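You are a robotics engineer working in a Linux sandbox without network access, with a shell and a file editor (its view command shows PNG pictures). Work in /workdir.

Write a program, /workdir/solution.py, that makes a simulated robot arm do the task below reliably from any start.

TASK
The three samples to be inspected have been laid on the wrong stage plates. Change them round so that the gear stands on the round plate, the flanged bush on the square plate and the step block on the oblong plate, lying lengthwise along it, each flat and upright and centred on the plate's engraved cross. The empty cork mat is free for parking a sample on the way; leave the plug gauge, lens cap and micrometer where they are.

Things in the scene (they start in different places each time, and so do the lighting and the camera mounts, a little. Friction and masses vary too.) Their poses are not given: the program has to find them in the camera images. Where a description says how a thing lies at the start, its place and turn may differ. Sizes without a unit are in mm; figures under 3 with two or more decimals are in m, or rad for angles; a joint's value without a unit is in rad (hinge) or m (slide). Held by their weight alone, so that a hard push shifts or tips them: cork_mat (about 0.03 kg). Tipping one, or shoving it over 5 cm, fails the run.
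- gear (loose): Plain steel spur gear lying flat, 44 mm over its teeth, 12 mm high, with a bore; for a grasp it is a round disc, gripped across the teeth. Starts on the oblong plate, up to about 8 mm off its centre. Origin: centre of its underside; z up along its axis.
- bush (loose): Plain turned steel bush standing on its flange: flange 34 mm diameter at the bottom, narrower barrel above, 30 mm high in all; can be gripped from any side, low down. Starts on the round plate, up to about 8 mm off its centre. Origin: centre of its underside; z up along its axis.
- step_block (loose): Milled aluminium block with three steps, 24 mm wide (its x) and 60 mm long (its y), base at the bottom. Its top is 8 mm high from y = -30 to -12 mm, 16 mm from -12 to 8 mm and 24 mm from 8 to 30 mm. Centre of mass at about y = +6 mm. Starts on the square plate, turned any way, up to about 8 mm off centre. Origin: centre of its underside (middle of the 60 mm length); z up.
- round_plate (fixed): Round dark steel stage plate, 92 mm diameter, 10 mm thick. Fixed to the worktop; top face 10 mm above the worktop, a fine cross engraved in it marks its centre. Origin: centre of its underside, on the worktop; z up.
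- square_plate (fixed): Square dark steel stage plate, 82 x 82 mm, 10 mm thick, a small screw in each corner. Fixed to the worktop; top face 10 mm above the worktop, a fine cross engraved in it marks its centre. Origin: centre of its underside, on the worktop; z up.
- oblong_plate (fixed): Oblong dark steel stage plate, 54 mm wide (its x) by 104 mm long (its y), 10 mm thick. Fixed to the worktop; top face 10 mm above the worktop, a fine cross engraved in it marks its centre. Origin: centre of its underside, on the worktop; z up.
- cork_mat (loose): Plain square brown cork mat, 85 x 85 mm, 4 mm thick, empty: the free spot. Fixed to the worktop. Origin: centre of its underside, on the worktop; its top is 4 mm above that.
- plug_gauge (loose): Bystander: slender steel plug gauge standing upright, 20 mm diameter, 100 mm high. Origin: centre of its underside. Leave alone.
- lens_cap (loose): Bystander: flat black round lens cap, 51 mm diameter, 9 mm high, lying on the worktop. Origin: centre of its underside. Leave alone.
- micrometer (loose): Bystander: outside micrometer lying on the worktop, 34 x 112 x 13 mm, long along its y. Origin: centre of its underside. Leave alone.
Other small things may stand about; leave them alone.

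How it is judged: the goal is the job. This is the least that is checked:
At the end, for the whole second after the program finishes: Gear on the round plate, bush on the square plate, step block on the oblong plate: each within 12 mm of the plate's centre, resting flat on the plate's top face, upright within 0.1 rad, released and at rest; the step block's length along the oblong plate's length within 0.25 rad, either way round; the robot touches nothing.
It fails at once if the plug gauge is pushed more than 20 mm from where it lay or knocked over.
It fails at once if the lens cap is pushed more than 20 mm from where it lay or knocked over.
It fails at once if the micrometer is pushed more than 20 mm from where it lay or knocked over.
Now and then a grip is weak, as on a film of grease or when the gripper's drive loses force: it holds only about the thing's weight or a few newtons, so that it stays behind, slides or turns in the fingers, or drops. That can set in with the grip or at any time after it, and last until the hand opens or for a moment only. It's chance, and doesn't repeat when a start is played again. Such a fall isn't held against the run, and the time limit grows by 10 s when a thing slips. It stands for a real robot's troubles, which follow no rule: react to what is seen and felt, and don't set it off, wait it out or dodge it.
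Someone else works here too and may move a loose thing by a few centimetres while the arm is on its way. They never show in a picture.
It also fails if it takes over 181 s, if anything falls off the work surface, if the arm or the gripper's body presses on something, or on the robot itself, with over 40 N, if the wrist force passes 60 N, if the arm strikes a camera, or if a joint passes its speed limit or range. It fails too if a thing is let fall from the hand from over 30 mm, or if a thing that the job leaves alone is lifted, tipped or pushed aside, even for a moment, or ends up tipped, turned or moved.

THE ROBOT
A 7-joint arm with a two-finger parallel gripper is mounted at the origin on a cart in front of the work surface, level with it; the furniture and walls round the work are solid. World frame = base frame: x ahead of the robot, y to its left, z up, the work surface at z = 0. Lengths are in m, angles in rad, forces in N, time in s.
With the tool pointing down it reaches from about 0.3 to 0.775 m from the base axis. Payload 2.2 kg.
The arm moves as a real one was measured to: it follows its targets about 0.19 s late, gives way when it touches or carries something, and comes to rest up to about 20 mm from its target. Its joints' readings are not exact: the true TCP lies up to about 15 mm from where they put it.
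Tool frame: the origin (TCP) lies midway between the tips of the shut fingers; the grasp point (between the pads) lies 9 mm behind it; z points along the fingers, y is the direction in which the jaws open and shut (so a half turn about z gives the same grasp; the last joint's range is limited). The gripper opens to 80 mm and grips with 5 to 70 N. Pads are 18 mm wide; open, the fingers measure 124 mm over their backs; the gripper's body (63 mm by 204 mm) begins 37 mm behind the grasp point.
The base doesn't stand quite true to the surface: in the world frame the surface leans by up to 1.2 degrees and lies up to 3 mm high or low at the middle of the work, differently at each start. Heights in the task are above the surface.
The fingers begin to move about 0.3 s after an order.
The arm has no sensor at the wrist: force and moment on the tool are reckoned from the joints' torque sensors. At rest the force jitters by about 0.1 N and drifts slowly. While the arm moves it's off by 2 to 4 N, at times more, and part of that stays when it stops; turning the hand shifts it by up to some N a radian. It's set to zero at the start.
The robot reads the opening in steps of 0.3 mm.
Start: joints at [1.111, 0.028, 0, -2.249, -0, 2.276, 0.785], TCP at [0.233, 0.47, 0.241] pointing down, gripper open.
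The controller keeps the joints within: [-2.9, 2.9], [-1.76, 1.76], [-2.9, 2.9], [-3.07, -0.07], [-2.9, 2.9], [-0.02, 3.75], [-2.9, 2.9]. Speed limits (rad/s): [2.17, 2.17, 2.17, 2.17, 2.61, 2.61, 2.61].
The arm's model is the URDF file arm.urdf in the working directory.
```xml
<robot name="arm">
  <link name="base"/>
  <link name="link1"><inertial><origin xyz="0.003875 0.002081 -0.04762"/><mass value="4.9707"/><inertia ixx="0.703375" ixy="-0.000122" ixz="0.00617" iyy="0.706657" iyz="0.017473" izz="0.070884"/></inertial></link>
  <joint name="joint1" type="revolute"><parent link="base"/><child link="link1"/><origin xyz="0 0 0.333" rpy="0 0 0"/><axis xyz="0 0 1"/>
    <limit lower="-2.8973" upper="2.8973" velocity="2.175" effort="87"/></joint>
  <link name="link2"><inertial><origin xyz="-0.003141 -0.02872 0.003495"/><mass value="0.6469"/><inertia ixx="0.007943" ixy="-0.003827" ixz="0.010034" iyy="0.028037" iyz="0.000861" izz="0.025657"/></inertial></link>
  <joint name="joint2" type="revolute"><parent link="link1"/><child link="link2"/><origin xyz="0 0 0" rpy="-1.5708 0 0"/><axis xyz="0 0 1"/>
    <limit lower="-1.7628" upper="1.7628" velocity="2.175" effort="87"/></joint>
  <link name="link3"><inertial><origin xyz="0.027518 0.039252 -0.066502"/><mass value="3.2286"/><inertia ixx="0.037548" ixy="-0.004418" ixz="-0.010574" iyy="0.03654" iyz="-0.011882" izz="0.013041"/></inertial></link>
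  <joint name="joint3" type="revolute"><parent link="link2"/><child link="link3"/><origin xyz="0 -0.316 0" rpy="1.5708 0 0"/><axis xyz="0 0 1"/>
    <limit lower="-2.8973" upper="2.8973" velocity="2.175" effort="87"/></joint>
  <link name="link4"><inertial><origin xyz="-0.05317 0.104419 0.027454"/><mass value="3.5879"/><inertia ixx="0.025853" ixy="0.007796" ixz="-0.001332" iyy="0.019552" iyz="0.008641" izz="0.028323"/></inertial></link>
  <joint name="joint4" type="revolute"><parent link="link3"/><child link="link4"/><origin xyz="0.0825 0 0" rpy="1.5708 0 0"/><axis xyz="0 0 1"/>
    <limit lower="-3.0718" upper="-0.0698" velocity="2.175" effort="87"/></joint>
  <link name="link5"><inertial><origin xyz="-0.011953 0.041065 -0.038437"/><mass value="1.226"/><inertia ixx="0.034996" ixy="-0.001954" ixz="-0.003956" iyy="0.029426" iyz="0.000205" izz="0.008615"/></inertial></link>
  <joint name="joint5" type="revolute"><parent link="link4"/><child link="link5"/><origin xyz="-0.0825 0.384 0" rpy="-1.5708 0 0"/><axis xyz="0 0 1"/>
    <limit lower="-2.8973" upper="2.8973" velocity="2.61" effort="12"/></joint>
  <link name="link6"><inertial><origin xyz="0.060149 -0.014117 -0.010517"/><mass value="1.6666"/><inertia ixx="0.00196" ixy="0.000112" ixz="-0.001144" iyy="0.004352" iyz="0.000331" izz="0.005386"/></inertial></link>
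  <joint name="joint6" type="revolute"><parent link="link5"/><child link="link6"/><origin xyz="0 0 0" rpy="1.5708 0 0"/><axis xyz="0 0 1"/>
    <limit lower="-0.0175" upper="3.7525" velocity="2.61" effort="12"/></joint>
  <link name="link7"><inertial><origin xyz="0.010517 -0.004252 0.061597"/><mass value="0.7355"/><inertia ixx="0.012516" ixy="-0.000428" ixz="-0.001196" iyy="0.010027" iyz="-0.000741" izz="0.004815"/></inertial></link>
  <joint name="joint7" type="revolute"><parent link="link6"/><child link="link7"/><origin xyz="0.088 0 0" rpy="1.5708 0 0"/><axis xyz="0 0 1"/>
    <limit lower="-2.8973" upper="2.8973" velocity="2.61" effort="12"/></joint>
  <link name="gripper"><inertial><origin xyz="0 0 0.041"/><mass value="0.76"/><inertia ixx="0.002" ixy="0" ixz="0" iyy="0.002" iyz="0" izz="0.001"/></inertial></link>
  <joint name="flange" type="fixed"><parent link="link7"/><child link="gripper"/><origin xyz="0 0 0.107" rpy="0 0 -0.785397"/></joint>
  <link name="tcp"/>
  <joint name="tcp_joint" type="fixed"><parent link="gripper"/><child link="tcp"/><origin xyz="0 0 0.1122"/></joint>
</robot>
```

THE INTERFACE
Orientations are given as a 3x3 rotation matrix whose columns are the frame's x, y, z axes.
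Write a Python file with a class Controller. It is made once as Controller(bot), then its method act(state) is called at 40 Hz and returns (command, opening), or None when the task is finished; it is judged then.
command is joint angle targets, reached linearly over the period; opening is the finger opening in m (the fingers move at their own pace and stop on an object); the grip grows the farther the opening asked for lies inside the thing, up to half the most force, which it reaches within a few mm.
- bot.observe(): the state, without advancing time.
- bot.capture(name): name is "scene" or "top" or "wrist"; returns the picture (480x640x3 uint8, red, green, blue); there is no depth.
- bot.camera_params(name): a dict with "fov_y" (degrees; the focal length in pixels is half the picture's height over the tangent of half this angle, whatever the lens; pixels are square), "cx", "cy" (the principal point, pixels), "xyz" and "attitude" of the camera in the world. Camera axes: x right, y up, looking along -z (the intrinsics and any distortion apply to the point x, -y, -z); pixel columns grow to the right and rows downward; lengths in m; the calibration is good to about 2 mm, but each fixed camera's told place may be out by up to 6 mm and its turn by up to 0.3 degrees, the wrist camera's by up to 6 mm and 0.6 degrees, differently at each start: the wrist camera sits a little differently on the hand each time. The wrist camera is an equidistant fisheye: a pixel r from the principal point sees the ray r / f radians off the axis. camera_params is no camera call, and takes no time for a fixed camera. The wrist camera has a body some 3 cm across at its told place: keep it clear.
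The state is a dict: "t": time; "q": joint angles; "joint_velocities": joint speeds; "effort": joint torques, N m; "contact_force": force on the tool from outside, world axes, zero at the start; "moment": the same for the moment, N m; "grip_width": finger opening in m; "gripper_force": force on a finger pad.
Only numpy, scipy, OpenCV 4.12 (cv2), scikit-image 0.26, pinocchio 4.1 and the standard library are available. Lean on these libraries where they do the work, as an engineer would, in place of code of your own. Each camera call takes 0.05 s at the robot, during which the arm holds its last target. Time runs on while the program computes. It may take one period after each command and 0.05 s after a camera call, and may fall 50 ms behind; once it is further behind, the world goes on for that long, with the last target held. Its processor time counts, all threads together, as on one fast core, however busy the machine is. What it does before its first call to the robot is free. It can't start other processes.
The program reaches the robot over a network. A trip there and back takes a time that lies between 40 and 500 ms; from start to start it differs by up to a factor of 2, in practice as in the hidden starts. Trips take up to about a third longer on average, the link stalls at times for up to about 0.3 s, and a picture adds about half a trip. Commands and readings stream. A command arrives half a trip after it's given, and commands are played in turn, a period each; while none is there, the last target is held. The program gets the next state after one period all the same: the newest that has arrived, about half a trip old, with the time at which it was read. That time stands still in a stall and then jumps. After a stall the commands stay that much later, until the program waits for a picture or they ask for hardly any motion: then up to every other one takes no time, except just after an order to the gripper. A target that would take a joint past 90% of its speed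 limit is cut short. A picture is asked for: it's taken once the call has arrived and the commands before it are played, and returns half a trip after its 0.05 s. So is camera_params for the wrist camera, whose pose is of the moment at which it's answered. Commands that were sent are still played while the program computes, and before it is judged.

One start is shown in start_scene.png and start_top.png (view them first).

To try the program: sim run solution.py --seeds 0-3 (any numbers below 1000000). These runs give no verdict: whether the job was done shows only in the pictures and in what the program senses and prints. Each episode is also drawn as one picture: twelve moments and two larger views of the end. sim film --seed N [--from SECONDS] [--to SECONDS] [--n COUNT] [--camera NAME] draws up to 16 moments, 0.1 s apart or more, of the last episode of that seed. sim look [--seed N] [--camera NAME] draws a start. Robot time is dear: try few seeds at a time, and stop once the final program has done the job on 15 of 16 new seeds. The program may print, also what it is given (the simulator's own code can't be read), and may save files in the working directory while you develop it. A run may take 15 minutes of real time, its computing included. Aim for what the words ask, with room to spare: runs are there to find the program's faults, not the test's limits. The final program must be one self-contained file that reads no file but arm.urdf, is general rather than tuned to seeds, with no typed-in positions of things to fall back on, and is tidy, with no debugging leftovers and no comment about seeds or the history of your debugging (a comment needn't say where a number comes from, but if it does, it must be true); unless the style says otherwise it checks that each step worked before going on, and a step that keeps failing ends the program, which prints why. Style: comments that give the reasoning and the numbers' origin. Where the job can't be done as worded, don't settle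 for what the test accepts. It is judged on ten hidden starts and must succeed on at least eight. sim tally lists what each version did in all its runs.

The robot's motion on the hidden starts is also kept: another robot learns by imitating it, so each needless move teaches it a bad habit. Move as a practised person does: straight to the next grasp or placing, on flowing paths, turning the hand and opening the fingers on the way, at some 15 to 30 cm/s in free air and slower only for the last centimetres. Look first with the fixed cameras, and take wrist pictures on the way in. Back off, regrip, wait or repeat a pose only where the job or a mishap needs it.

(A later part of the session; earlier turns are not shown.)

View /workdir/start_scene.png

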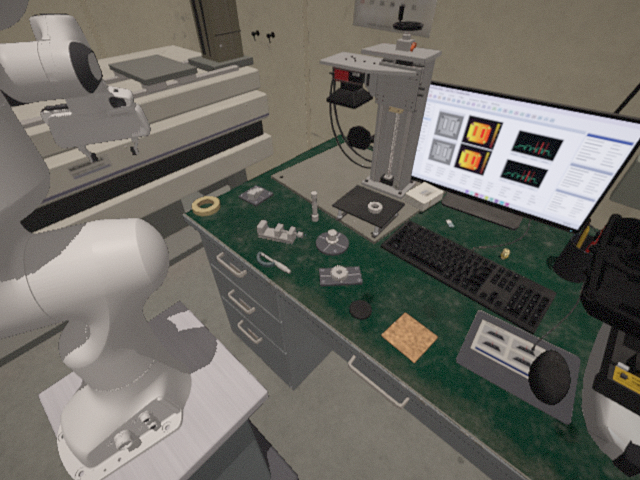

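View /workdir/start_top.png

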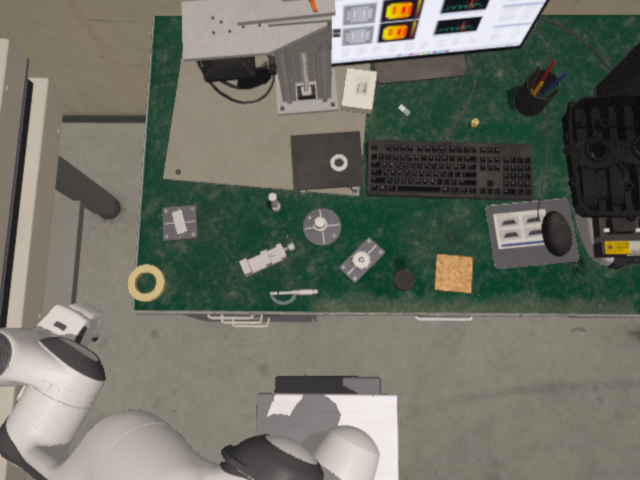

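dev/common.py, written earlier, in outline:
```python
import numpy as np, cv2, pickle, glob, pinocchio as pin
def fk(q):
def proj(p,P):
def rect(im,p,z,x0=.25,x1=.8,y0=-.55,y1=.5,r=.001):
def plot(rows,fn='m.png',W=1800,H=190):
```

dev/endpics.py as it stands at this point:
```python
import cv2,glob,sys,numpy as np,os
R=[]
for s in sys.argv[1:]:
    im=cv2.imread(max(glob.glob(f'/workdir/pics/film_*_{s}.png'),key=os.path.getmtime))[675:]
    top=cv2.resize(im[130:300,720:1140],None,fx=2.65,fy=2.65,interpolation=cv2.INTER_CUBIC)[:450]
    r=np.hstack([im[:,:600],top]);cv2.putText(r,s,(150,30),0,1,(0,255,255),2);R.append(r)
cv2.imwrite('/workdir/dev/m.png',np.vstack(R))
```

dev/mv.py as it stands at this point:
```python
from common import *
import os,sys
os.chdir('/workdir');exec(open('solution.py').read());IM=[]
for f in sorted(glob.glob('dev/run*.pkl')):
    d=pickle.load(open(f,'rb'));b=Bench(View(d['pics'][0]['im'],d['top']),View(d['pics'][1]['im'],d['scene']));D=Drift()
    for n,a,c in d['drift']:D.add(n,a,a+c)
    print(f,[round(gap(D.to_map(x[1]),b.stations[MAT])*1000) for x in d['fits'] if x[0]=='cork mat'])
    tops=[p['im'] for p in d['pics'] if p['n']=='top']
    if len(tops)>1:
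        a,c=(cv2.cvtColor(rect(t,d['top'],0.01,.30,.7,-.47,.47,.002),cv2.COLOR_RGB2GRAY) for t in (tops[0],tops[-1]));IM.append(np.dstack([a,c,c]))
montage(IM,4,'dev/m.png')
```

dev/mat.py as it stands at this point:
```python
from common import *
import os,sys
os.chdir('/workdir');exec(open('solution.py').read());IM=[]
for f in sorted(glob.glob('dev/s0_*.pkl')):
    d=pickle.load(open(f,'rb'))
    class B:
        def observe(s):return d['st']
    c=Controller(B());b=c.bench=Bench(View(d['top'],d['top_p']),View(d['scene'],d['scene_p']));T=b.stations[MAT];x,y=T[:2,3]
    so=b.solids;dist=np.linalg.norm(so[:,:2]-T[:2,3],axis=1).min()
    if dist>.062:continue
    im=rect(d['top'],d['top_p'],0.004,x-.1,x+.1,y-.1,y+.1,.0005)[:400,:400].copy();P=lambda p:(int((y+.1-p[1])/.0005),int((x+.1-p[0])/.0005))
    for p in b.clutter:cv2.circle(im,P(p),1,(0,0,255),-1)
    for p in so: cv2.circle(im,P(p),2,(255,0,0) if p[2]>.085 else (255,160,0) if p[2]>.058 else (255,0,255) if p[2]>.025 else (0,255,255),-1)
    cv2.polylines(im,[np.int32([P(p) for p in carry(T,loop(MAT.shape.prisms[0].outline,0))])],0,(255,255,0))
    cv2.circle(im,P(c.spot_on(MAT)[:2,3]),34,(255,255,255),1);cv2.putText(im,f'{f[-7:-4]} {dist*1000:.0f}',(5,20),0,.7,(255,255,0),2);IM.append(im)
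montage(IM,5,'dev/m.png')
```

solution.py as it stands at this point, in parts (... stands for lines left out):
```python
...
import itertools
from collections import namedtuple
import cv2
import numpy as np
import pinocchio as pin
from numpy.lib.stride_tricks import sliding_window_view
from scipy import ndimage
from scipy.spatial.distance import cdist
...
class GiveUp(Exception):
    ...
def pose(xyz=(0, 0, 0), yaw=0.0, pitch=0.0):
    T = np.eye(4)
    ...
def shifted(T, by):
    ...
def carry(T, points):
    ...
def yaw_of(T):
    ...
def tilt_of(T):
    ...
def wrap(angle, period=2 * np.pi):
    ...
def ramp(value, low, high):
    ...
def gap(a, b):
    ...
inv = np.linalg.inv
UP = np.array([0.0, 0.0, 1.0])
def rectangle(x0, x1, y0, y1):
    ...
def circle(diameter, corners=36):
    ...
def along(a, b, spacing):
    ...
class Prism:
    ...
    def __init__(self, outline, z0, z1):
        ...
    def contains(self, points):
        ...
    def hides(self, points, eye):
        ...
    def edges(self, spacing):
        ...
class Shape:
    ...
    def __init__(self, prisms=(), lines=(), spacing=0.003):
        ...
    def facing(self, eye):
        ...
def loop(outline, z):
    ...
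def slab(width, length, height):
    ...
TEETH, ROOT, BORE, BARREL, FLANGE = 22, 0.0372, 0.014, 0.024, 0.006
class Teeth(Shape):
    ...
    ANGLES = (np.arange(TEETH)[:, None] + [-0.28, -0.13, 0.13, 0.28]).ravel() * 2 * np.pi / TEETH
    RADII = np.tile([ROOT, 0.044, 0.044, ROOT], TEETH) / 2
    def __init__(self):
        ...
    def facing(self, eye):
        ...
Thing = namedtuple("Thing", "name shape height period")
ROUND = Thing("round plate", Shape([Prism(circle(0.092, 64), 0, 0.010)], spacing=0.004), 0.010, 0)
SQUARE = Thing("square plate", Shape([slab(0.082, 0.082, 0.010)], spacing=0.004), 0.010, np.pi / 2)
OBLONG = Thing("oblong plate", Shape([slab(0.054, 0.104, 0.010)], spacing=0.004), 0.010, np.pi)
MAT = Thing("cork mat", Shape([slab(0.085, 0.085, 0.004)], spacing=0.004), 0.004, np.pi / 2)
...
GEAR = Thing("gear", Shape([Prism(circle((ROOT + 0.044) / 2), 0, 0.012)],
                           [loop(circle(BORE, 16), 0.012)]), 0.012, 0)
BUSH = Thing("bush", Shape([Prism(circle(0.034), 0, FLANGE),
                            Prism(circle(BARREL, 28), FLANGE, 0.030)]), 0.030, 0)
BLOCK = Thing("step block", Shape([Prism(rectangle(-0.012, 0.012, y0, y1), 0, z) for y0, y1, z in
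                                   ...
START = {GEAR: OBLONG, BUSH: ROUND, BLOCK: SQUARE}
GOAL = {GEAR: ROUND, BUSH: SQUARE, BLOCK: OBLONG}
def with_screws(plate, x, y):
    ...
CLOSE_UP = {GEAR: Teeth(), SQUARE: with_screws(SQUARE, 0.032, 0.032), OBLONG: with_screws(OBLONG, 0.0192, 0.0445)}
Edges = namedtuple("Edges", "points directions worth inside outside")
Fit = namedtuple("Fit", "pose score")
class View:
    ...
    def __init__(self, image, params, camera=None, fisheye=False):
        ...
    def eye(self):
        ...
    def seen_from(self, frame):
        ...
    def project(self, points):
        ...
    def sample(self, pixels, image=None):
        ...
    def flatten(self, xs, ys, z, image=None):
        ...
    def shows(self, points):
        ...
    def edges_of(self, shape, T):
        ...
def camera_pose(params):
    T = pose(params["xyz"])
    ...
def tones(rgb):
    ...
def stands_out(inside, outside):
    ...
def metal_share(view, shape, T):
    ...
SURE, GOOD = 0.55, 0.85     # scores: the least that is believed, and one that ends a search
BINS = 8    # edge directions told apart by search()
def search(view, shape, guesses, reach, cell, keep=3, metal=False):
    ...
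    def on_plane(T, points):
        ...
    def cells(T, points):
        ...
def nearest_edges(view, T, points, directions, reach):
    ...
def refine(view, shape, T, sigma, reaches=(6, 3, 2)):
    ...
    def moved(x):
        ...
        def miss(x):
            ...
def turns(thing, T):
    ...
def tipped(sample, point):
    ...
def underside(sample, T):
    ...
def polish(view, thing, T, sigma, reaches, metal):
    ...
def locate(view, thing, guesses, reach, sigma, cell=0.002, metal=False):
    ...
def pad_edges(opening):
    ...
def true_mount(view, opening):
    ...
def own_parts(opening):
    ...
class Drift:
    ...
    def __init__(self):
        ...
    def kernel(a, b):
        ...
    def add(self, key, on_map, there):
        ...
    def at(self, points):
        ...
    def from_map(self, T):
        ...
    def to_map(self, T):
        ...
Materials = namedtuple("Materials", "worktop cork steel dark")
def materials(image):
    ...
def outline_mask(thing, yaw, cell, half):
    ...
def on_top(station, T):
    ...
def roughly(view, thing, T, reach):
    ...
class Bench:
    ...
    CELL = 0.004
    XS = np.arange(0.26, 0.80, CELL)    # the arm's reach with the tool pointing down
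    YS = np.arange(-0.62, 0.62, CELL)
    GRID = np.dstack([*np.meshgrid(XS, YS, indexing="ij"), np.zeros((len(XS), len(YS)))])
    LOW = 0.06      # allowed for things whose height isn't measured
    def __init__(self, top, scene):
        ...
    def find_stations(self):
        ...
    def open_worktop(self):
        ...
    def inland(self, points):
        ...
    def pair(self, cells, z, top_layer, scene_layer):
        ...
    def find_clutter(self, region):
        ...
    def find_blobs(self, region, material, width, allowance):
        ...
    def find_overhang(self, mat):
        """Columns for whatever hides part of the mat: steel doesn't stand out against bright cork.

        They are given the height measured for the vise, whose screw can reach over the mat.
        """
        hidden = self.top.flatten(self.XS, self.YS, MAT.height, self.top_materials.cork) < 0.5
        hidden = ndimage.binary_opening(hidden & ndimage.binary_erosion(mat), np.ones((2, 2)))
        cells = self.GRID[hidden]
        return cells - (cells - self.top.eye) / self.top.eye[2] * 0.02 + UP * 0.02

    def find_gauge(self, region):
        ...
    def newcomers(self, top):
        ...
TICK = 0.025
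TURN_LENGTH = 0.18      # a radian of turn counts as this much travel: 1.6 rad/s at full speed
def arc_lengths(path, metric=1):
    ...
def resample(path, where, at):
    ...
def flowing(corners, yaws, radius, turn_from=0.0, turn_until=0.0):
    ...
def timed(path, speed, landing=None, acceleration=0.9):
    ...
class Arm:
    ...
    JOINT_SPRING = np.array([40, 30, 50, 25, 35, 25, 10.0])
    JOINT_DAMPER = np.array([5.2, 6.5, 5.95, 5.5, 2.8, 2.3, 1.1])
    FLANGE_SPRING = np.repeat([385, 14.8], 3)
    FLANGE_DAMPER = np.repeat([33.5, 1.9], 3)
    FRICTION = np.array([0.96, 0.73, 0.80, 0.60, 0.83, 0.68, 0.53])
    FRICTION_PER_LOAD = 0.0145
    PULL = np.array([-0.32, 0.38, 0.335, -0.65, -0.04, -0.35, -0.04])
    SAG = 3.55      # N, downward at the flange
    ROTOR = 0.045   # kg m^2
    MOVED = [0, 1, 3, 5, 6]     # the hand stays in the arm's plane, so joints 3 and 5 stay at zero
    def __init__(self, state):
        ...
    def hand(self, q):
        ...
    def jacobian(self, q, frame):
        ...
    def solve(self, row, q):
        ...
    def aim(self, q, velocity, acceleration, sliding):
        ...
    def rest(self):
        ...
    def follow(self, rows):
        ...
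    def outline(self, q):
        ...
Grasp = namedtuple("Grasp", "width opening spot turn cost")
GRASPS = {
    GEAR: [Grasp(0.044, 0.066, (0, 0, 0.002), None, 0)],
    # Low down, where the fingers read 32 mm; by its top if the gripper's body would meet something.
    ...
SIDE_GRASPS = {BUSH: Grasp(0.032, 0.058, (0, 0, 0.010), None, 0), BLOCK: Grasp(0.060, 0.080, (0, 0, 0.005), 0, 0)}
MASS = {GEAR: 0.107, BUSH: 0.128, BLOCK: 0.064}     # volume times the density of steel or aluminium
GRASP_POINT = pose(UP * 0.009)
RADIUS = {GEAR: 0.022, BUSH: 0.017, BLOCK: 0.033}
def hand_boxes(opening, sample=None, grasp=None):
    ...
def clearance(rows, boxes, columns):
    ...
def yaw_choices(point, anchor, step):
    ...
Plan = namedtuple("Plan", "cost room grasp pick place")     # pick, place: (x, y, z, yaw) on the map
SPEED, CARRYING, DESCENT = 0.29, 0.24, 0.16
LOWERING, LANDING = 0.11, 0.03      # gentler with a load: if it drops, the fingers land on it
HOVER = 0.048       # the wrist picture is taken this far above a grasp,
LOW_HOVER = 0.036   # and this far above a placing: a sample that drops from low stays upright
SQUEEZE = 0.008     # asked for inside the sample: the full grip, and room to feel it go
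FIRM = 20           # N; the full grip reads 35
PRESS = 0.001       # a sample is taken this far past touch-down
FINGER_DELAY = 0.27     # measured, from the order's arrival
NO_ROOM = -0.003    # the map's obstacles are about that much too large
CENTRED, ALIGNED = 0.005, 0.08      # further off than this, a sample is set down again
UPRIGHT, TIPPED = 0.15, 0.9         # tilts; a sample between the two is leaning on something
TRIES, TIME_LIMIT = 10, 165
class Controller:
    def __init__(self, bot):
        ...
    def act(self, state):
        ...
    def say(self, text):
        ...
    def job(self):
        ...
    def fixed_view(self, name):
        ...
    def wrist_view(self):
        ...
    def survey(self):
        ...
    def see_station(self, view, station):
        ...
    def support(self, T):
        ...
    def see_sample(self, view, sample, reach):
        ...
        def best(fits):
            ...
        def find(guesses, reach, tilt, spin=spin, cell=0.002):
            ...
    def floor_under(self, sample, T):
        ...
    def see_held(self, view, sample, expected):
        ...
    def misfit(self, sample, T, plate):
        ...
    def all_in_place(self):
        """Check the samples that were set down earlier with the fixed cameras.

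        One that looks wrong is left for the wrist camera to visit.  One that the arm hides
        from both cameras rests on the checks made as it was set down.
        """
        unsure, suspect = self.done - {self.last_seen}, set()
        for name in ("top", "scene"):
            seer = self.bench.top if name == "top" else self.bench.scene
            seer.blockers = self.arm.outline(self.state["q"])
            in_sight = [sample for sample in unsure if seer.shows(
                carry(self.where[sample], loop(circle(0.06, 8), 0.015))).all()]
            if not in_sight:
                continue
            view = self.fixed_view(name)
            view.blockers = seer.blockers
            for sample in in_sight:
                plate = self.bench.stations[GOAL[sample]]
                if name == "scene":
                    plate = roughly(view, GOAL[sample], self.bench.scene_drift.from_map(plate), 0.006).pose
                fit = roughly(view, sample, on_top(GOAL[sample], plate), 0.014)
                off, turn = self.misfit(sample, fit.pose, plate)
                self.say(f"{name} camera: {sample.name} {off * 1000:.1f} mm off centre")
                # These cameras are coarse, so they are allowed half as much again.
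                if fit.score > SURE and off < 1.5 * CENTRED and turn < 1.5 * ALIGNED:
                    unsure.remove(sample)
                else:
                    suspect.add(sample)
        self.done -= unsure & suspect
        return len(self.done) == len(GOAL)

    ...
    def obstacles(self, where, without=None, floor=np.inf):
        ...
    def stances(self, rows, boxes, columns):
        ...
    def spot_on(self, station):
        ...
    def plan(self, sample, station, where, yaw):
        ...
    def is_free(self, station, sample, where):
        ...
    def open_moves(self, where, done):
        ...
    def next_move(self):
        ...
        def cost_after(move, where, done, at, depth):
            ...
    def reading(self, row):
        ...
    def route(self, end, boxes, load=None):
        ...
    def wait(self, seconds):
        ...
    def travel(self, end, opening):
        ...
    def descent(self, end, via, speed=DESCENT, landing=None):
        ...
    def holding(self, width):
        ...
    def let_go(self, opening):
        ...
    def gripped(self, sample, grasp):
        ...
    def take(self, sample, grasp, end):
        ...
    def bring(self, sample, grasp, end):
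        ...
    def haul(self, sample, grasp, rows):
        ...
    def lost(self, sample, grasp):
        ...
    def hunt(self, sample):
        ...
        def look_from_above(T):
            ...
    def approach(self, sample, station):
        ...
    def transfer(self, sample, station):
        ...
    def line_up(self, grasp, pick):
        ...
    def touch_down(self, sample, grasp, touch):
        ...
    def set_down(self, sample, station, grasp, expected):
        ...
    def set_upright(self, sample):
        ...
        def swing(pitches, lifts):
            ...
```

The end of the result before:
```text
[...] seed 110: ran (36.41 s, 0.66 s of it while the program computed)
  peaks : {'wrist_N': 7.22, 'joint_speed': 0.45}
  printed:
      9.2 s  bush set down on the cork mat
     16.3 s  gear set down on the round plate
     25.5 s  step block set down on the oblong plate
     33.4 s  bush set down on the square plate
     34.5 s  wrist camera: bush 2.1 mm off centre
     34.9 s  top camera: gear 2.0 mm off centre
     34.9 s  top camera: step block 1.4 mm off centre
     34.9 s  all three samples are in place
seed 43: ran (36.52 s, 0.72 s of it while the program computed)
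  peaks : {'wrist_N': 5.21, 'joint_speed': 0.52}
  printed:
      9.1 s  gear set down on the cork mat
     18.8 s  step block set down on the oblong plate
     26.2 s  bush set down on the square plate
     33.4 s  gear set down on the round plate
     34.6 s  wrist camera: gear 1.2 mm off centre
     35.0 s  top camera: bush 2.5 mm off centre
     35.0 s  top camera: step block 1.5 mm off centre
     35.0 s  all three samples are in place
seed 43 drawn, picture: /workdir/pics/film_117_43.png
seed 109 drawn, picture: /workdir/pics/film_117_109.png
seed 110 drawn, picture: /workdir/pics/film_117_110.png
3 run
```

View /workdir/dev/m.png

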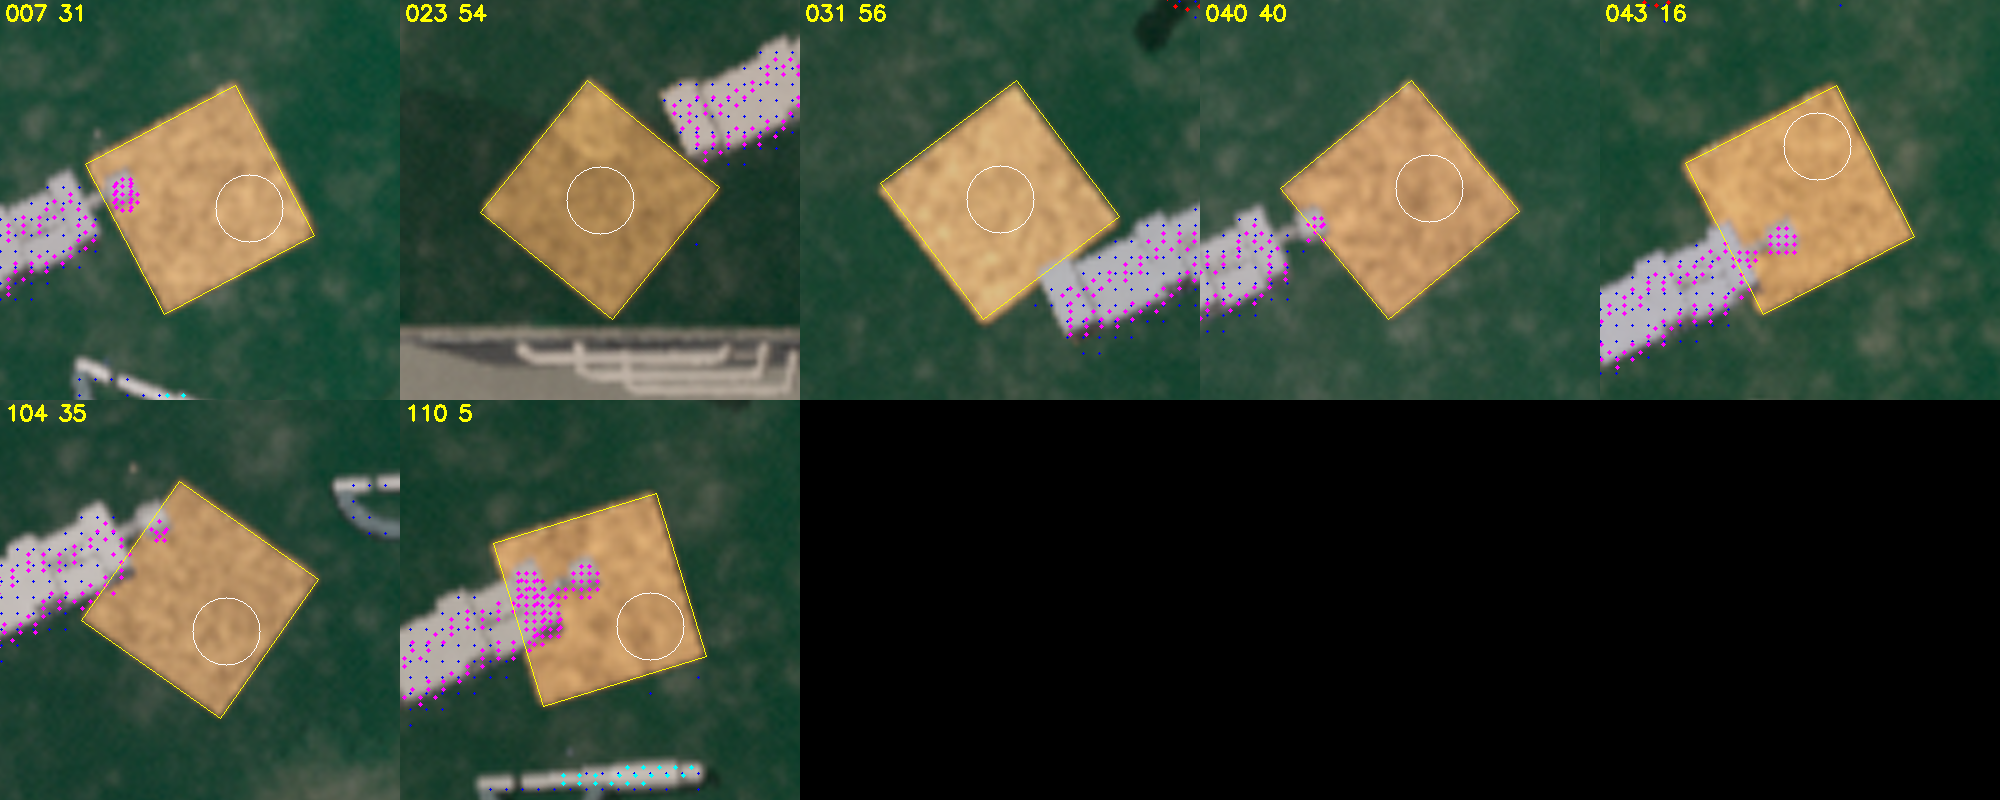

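```bash
cd /workdir; python - <<'E'
exec(open('dev/ed.py').read())
rep('''        hidden = self.top.flatten(self.XS, self.YS, MAT.height, self.top_materials.cork) < 0.5
        hidden = ndimage.binary_opening(hidden & ndimage.binary_erosion(mat), np.ones((2, 2)))
''','''        warm = tones(self.top.flatten(self.XS, self.YS, MAT.height))[..., 2]    # cork is, even in shade
        hidden = ndimage.binary_opening((warm < 0.4) & ndimage.binary_erosion(mat), np.ones((2, 2)))
''')
rep("    # cork is, even in shade","    # cork stays warm in shade")
save()
E
cd dev; sed -i 's/^    if dist>.062:continue/    print(f[-7:-4],len(b.find_overhang(b.open_worktop()[1])),end=", ")\n    if dist>.062:continue/' mat.py; OMP_NUM_THREADS=1 python mat.py; cat > fin.py <<'E'
from common import *
import os,sys
os.chdir('/workdir');exec(open('solution.py').read());IM=[];print()
for f in sorted(glob.glob('dev/run*.pkl')):
    d=pickle.load(open(f,'rb'));b=Bench(View(d['pics'][0]['im'],d['top']),View(d['pics'][1]['im'],d['scene']))
    if f[7:-4] in ('8','9','18','19'):continue
    for P in d['pics'][3:]:
        if P['n']=='wrist':continue
        v=View(P['im'],d[P['n']]);v.blockers=Arm(P['st']).outline(P['st']['q']);o=''
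        for s,p in GOAL.items():
            pl=b.stations[p]
            if not v.shows(carry(on_top(p,pl),loop(circle(.06,8),.015))).all():continue
            if P['n']=='scene':pl=roughly(v,p,b.scene_drift.from_map(pl),.006).pose
            g=roughly(v,s,on_top(p,pl),.014);off,t=Controller.misfit(None,s,g.pose,pl);o+=f' | {s.name[:4]} {g.score:.2f} {off*1000:.1f} {t:.2f}'
            if g.score<.62 or t>.08:
                im=cv2.resize(v.image,None,fx=6,fy=6,interpolation=cv2.INTER_CUBIC)
                for u in v.project(carry(g.pose,v.edges_of(s.shape,g.pose)[0])):cv2.circle(im,tuple(np.int32(u*6+3)),1,(255,0,0),-1)
                x,y=np.int32(v.project(g.pose[:3,3])*6);IM.append(im[y-180:y+180,x-180:x+180])
        print(f,P['n'],o)
montage(IM,4,'dev/m.png')
E
OMP_NUM_THREADS=1 python fin.py
```

View /workdir/dev/m.png

```text
000 0, 001 0, 002 0, 003 0, 004 0, 005 0, 006 0, 007 15, 008 0, 009 0, 010 0, 011 0, 012 0, 013 0, 014 0, 015 0, 016 0, 017 0, 018 0, 019 0, 020 0, 021 0, 022 0, 023 0, 024 0, 025 0, 026 0, 027 0, 028 0, 029 0, 030 0, 031 0, 032 0, 033 0, 034 0, 035 0, 036 0, 037 0, 038 0, 039 0, 040 4, 041 0, 042 0, 043 20, 044 0, 045 0, 046 0, 047 0, 048 0, 049 0, 050 0, 051 0, 052 0, 053 0, 054 0, 055 0, 056 0, 104 4, 109 0, 110 56, 
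dev/run1.pkl top  | gear 1.00 2.8 0.00 | step 0.81 3.7 0.09
dev/run10.pkl top  | bush 0.88 1.8 0.00
dev/run10.pkl scene  | step 0.82 2.4 0.01
dev/run109.pkl top  | step 0.81 4.5 0.13
dev/run109.pkl scene  | bush 0.92 3.2 0.00
dev/run109.pkl top  | gear 0.99 2.2 0.00 | bush 0.95 1.4 0.00
dev/run11.pkl top  | gear 1.00 2.2 0.00 | step 0.92 2.1 0.02
dev/run110.pkl top  | gear 1.00 2.0 0.00 | step 0.81 1.4 0.00
dev/run12.pkl top  | bush 0.95 0.8 0.00 | step 0.90 0.9 0.01
dev/run13.pkl top  | step 0.99 2.7 0.02
dev/run13.pkl scene  | gear 0.80 1.4 0.00
dev/run14.pkl top  | bush 0.91 1.3 0.00 | step 0.89 1.3 0.00
dev/run15.pkl top  | step 0.90 3.6 0.01
dev/run15.pkl scene  | gear 0.99 1.8 0.00
dev/run17.pkl top  | gear 0.99 2.5 0.00 | step 1.00 0.7 0.01
dev/run2.pkl top  | gear 0.98 1.3 0.00 | step 0.85 5.3 0.09
dev/run20.pkl top  | bush 0.94 1.5 0.00 | step 0.95 2.2 0.01
dev/run21.pkl top  | step 0.82 2.0 0.00
dev/run21.pkl scene  | gear 0.87 1.8 0.00
dev/run22.pkl top  | bush 0.98 1.4 0.00
dev/run23.pkl top  | gear 0.98 1.9 0.00
dev/run24.pkl scene  | step 0.80 1.6 0.02
dev/run25.pkl top  | bush 0.93 1.4 0.00
dev/run28.pkl top  | bush 0.89 0.3 0.00
dev/run4.pkl top  | bush 0.96 1.3 0.00 | step 0.78 2.2 0.02
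dev/run43.pkl top  | bush 0.96 2.5 0.00 | step 0.85 1.5 0.02
dev/run5.pkl top  | gear 1.00 2.6 0.00 | step 0.81 3.4 0.00
dev/run5.pkl top  | gear 1.00 2.6 0.00
dev/run5.pkl scene  | bush 0.89 3.1 0.00
dev/run6.pkl top  | gear 1.00 2.0 0.00 | step 1.00 2.4 0.02
dev/run7.pkl top  | gear 0.98 1.7 0.00 | step 0.82 1.6 0.02
```

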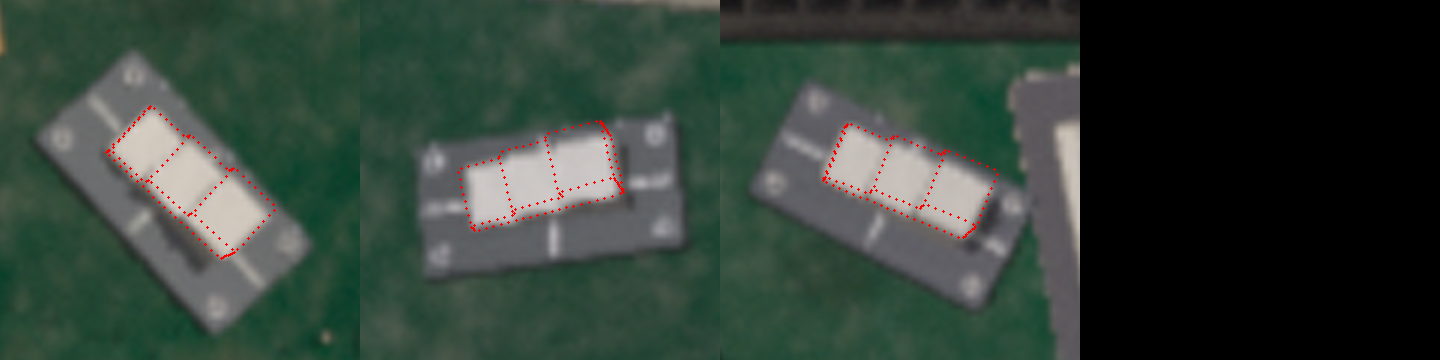

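```bash
cd /workdir; python - <<'E'
exec(open('dev/ed.py').read())
rep('''                # These cameras are coarse, so they are allowed half as much again.
                if fit.score > SURE and off < 1.5 * CENTRED and turn < 1.5 * ALIGNED:
''','''                # These cameras are coarse: well-placed samples read up to 5 mm and 0.13 rad off.
                if fit.score > SURE and off < 0.0075 and turn < 0.18:
''')
save()
E
awk 'length>120' solution.py; md5sum solution.py; sim run solution.py --seeds 112-115 2>&1 | sed 's/(forces smoothed.*limit)//' | grep -v drawn; python dev/endpics.py 112 113 114 115
```

View /workdir/dev/m.png

```text
248407ee7a4d0438b7215809ae817038  solution.py
seed 112: ran (37.44 s, 0.65 s of it while the program computed)
  peaks : {'wrist_N': 6.13, 'joint_speed': 0.63}
  printed:
     11.1 s  step block set down on the cork mat
     18.4 s  bush set down on the square plate
     26.9 s  gear set down on the round plate
     34.1 s  step block set down on the oblong plate
     35.4 s  wrist camera: step block 1.8 mm off centre
     36.0 s  top camera: bush 0.8 mm off centre
     36.0 s  top camera: gear 0.3 mm off centre
     36.0 s  all three samples are in place
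seed 113: ran (40.42 s, 0.68 s of it while the program computed)
  peaks : {'wrist_N': 8.62, 'joint_speed': 0.47}
  printed:
     11.0 s  gear set down on the cork mat
     19.4 s  step block set down on the oblong plate
     23.7 s  the bush slipped out of the fingers
     30.4 s  bush set down on the square plate
     37.0 s  gear set down on the round plate
     38.3 s  wrist camera: gear 1.4 mm off centre
     38.9 s  top camera: bush 2.2 mm off centre
     38.9 s  top camera: step block 3.0 mm off centre
     38.9 s  all three samples are in place
seed 114: ran (35.88 s, 0.73 s of it while the program computed)
  peaks : {'wrist_N': 6.79, 'joint_speed': 0.62}
  printed:
     10.5 s  step block set down on the cork mat
     17.8 s  bush set down on the square plate
     25.6 s  gear set down on the round plate
     32.7 s  step block set down on the oblong plate
     33.9 s  wrist camera: step block 1.5 mm off centre
     34.4 s  top camera: bush 1.3 mm off centre
     34.4 s  top camera: gear 1.2 mm off centre
     34.4 s  all three samples are in place
seed 115: ran (37.27 s, 0.68 s of it while the program computed)
  peaks : {'wrist_N': 6.07, 'joint_speed': 0.59}
  printed:
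     10.2 s  gear set down on the cork mat
     18.0 s  step block set down on the oblong plate
     25.0 s  bush set down on the square plate
     33.6 s  gear set down on the round plate
     35.2 s  wrist camera: gear 1.6 mm off centre
     35.8 s  top camera: step block 3.1 mm off centre
     35.8 s  all three samples are in place
4 run
```

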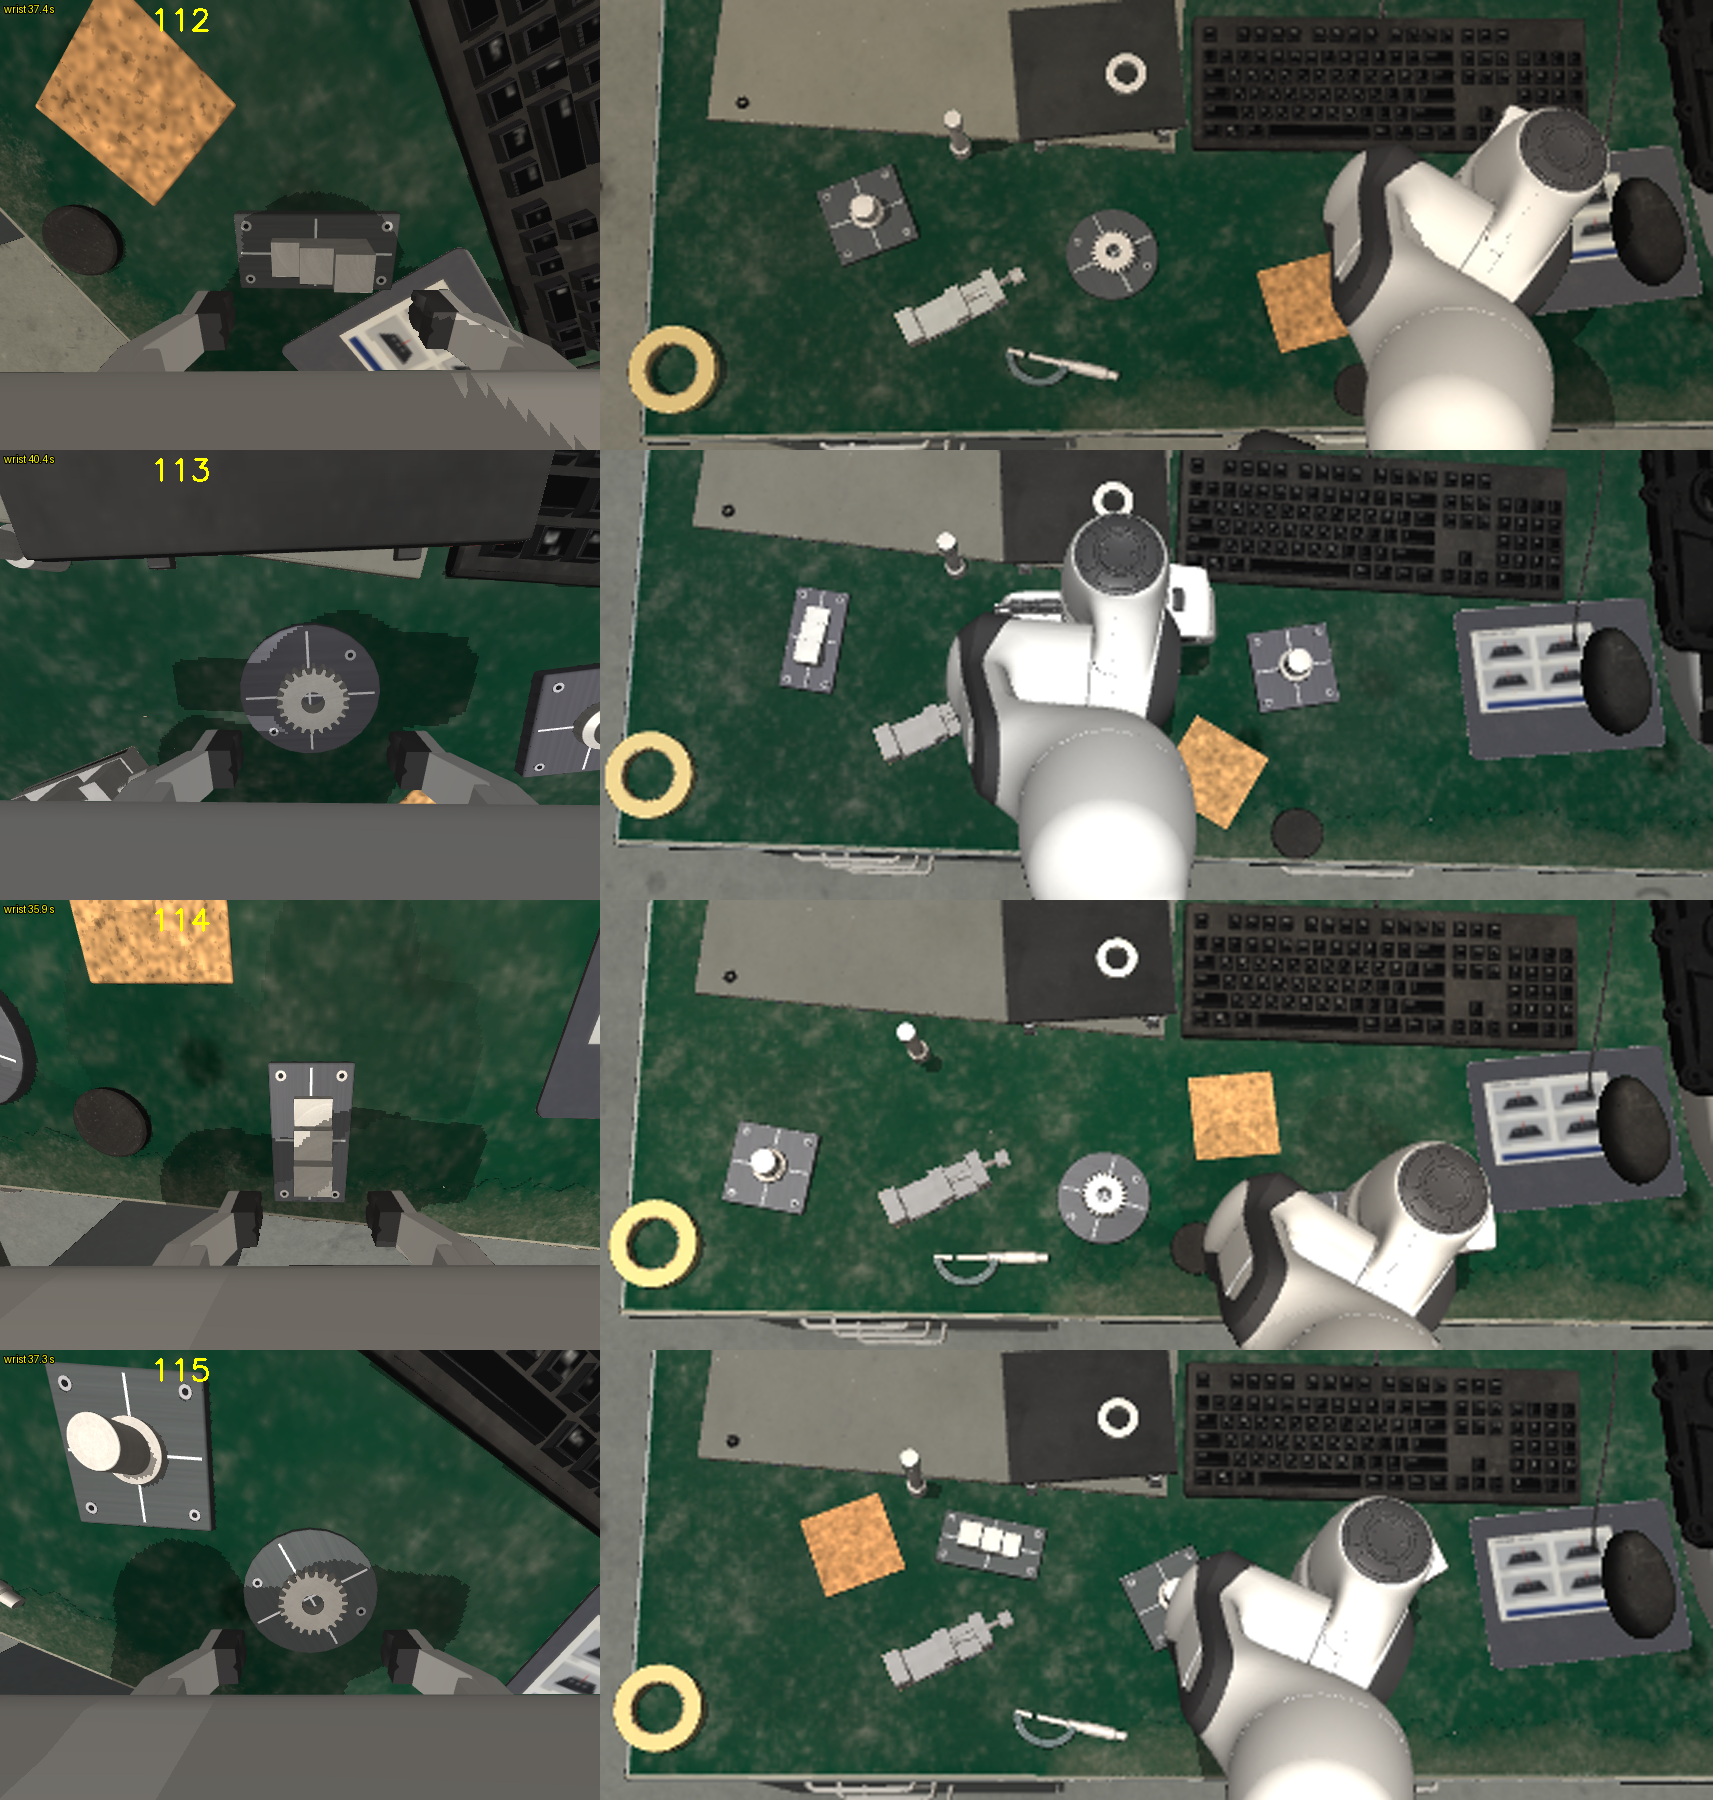

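```bash
cd /workdir; sim run solution.py --seeds 116-119 2>&1 | sed 's/(forces smoothed.*limit)//' | grep -v drawn; python dev/endpics.py 116 117 118 119
```

View /workdir/dev/m.png

```text
seed 116: ran (41.88 s, 0.72 s of it while the program computed)
  peaks : {'wrist_N': 4.84, 'joint_speed': 0.6}
  printed:
     10.8 s  gear set down on the cork mat
     19.2 s  step block set down on the oblong plate
     27.4 s  bush set down on the square plate
     31.6 s  the gear slipped out of the fingers
     38.0 s  gear set down on the round plate
     39.9 s  wrist camera: gear 0.8 mm off centre
     40.4 s  top camera: step block 2.8 mm off centre
     40.4 s  top camera: bush 1.6 mm off centre
     40.4 s  all three samples are in place
seed 117: ran (37.88 s, 0.8 s of it while the program computed)
  peaks : {'wrist_N': 6.15, 'joint_speed': 0.42}
  printed:
      9.6 s  bush set down on the cork mat
     18.8 s  gear set down on the round plate
     26.6 s  step block set down on the oblong plate
     33.9 s  bush set down on the square plate
     35.3 s  wrist camera: bush 1.6 mm off centre
     35.8 s  top camera: gear 1.7 mm off centre
     36.4 s  scene camera: step block 1.9 mm off centre
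     36.4 s  all three samples are in place
seed 118: ran (41.82 s, 0.82 s of it while the program computed)
  peaks : {'wrist_N': 6.39, 'joint_speed': 0.62}
  printed:
     10.9 s  step block set down on the cork mat
     19.4 s  bush set down on the square plate
     26.9 s  gear set down on the round plate
     30.9 s  the step block slipped out of the fingers
     38.4 s  step block set down on the oblong plate
     39.7 s  wrist camera: step block 2.3 mm off centre
     40.3 s  top camera: bush 1.6 mm off centre
     40.3 s  top camera: gear 1.2 mm off centre
     40.3 s  all three samples are in place
seed 119: ran (37.11 s, 2.15 s of it while the program computed)
  peaks : {'wrist_N': 7.57, 'joint_speed': 0.53}
  printed:
      8.7 s  step block set down on the cork mat
     16.3 s  bush set down on the square plate
     23.7 s  gear set down on the round plate
     30.4 s  step block set down on the oblong plate
     31.6 s  looking for the step block
     34.7 s  wrist camera: step block 1.7 mm off centre
     35.7 s  top camera: bush 1.6 mm off centre
     35.7 s  top camera: gear 2.6 mm off centre
     35.7 s  all three samples are in place
4 run
```

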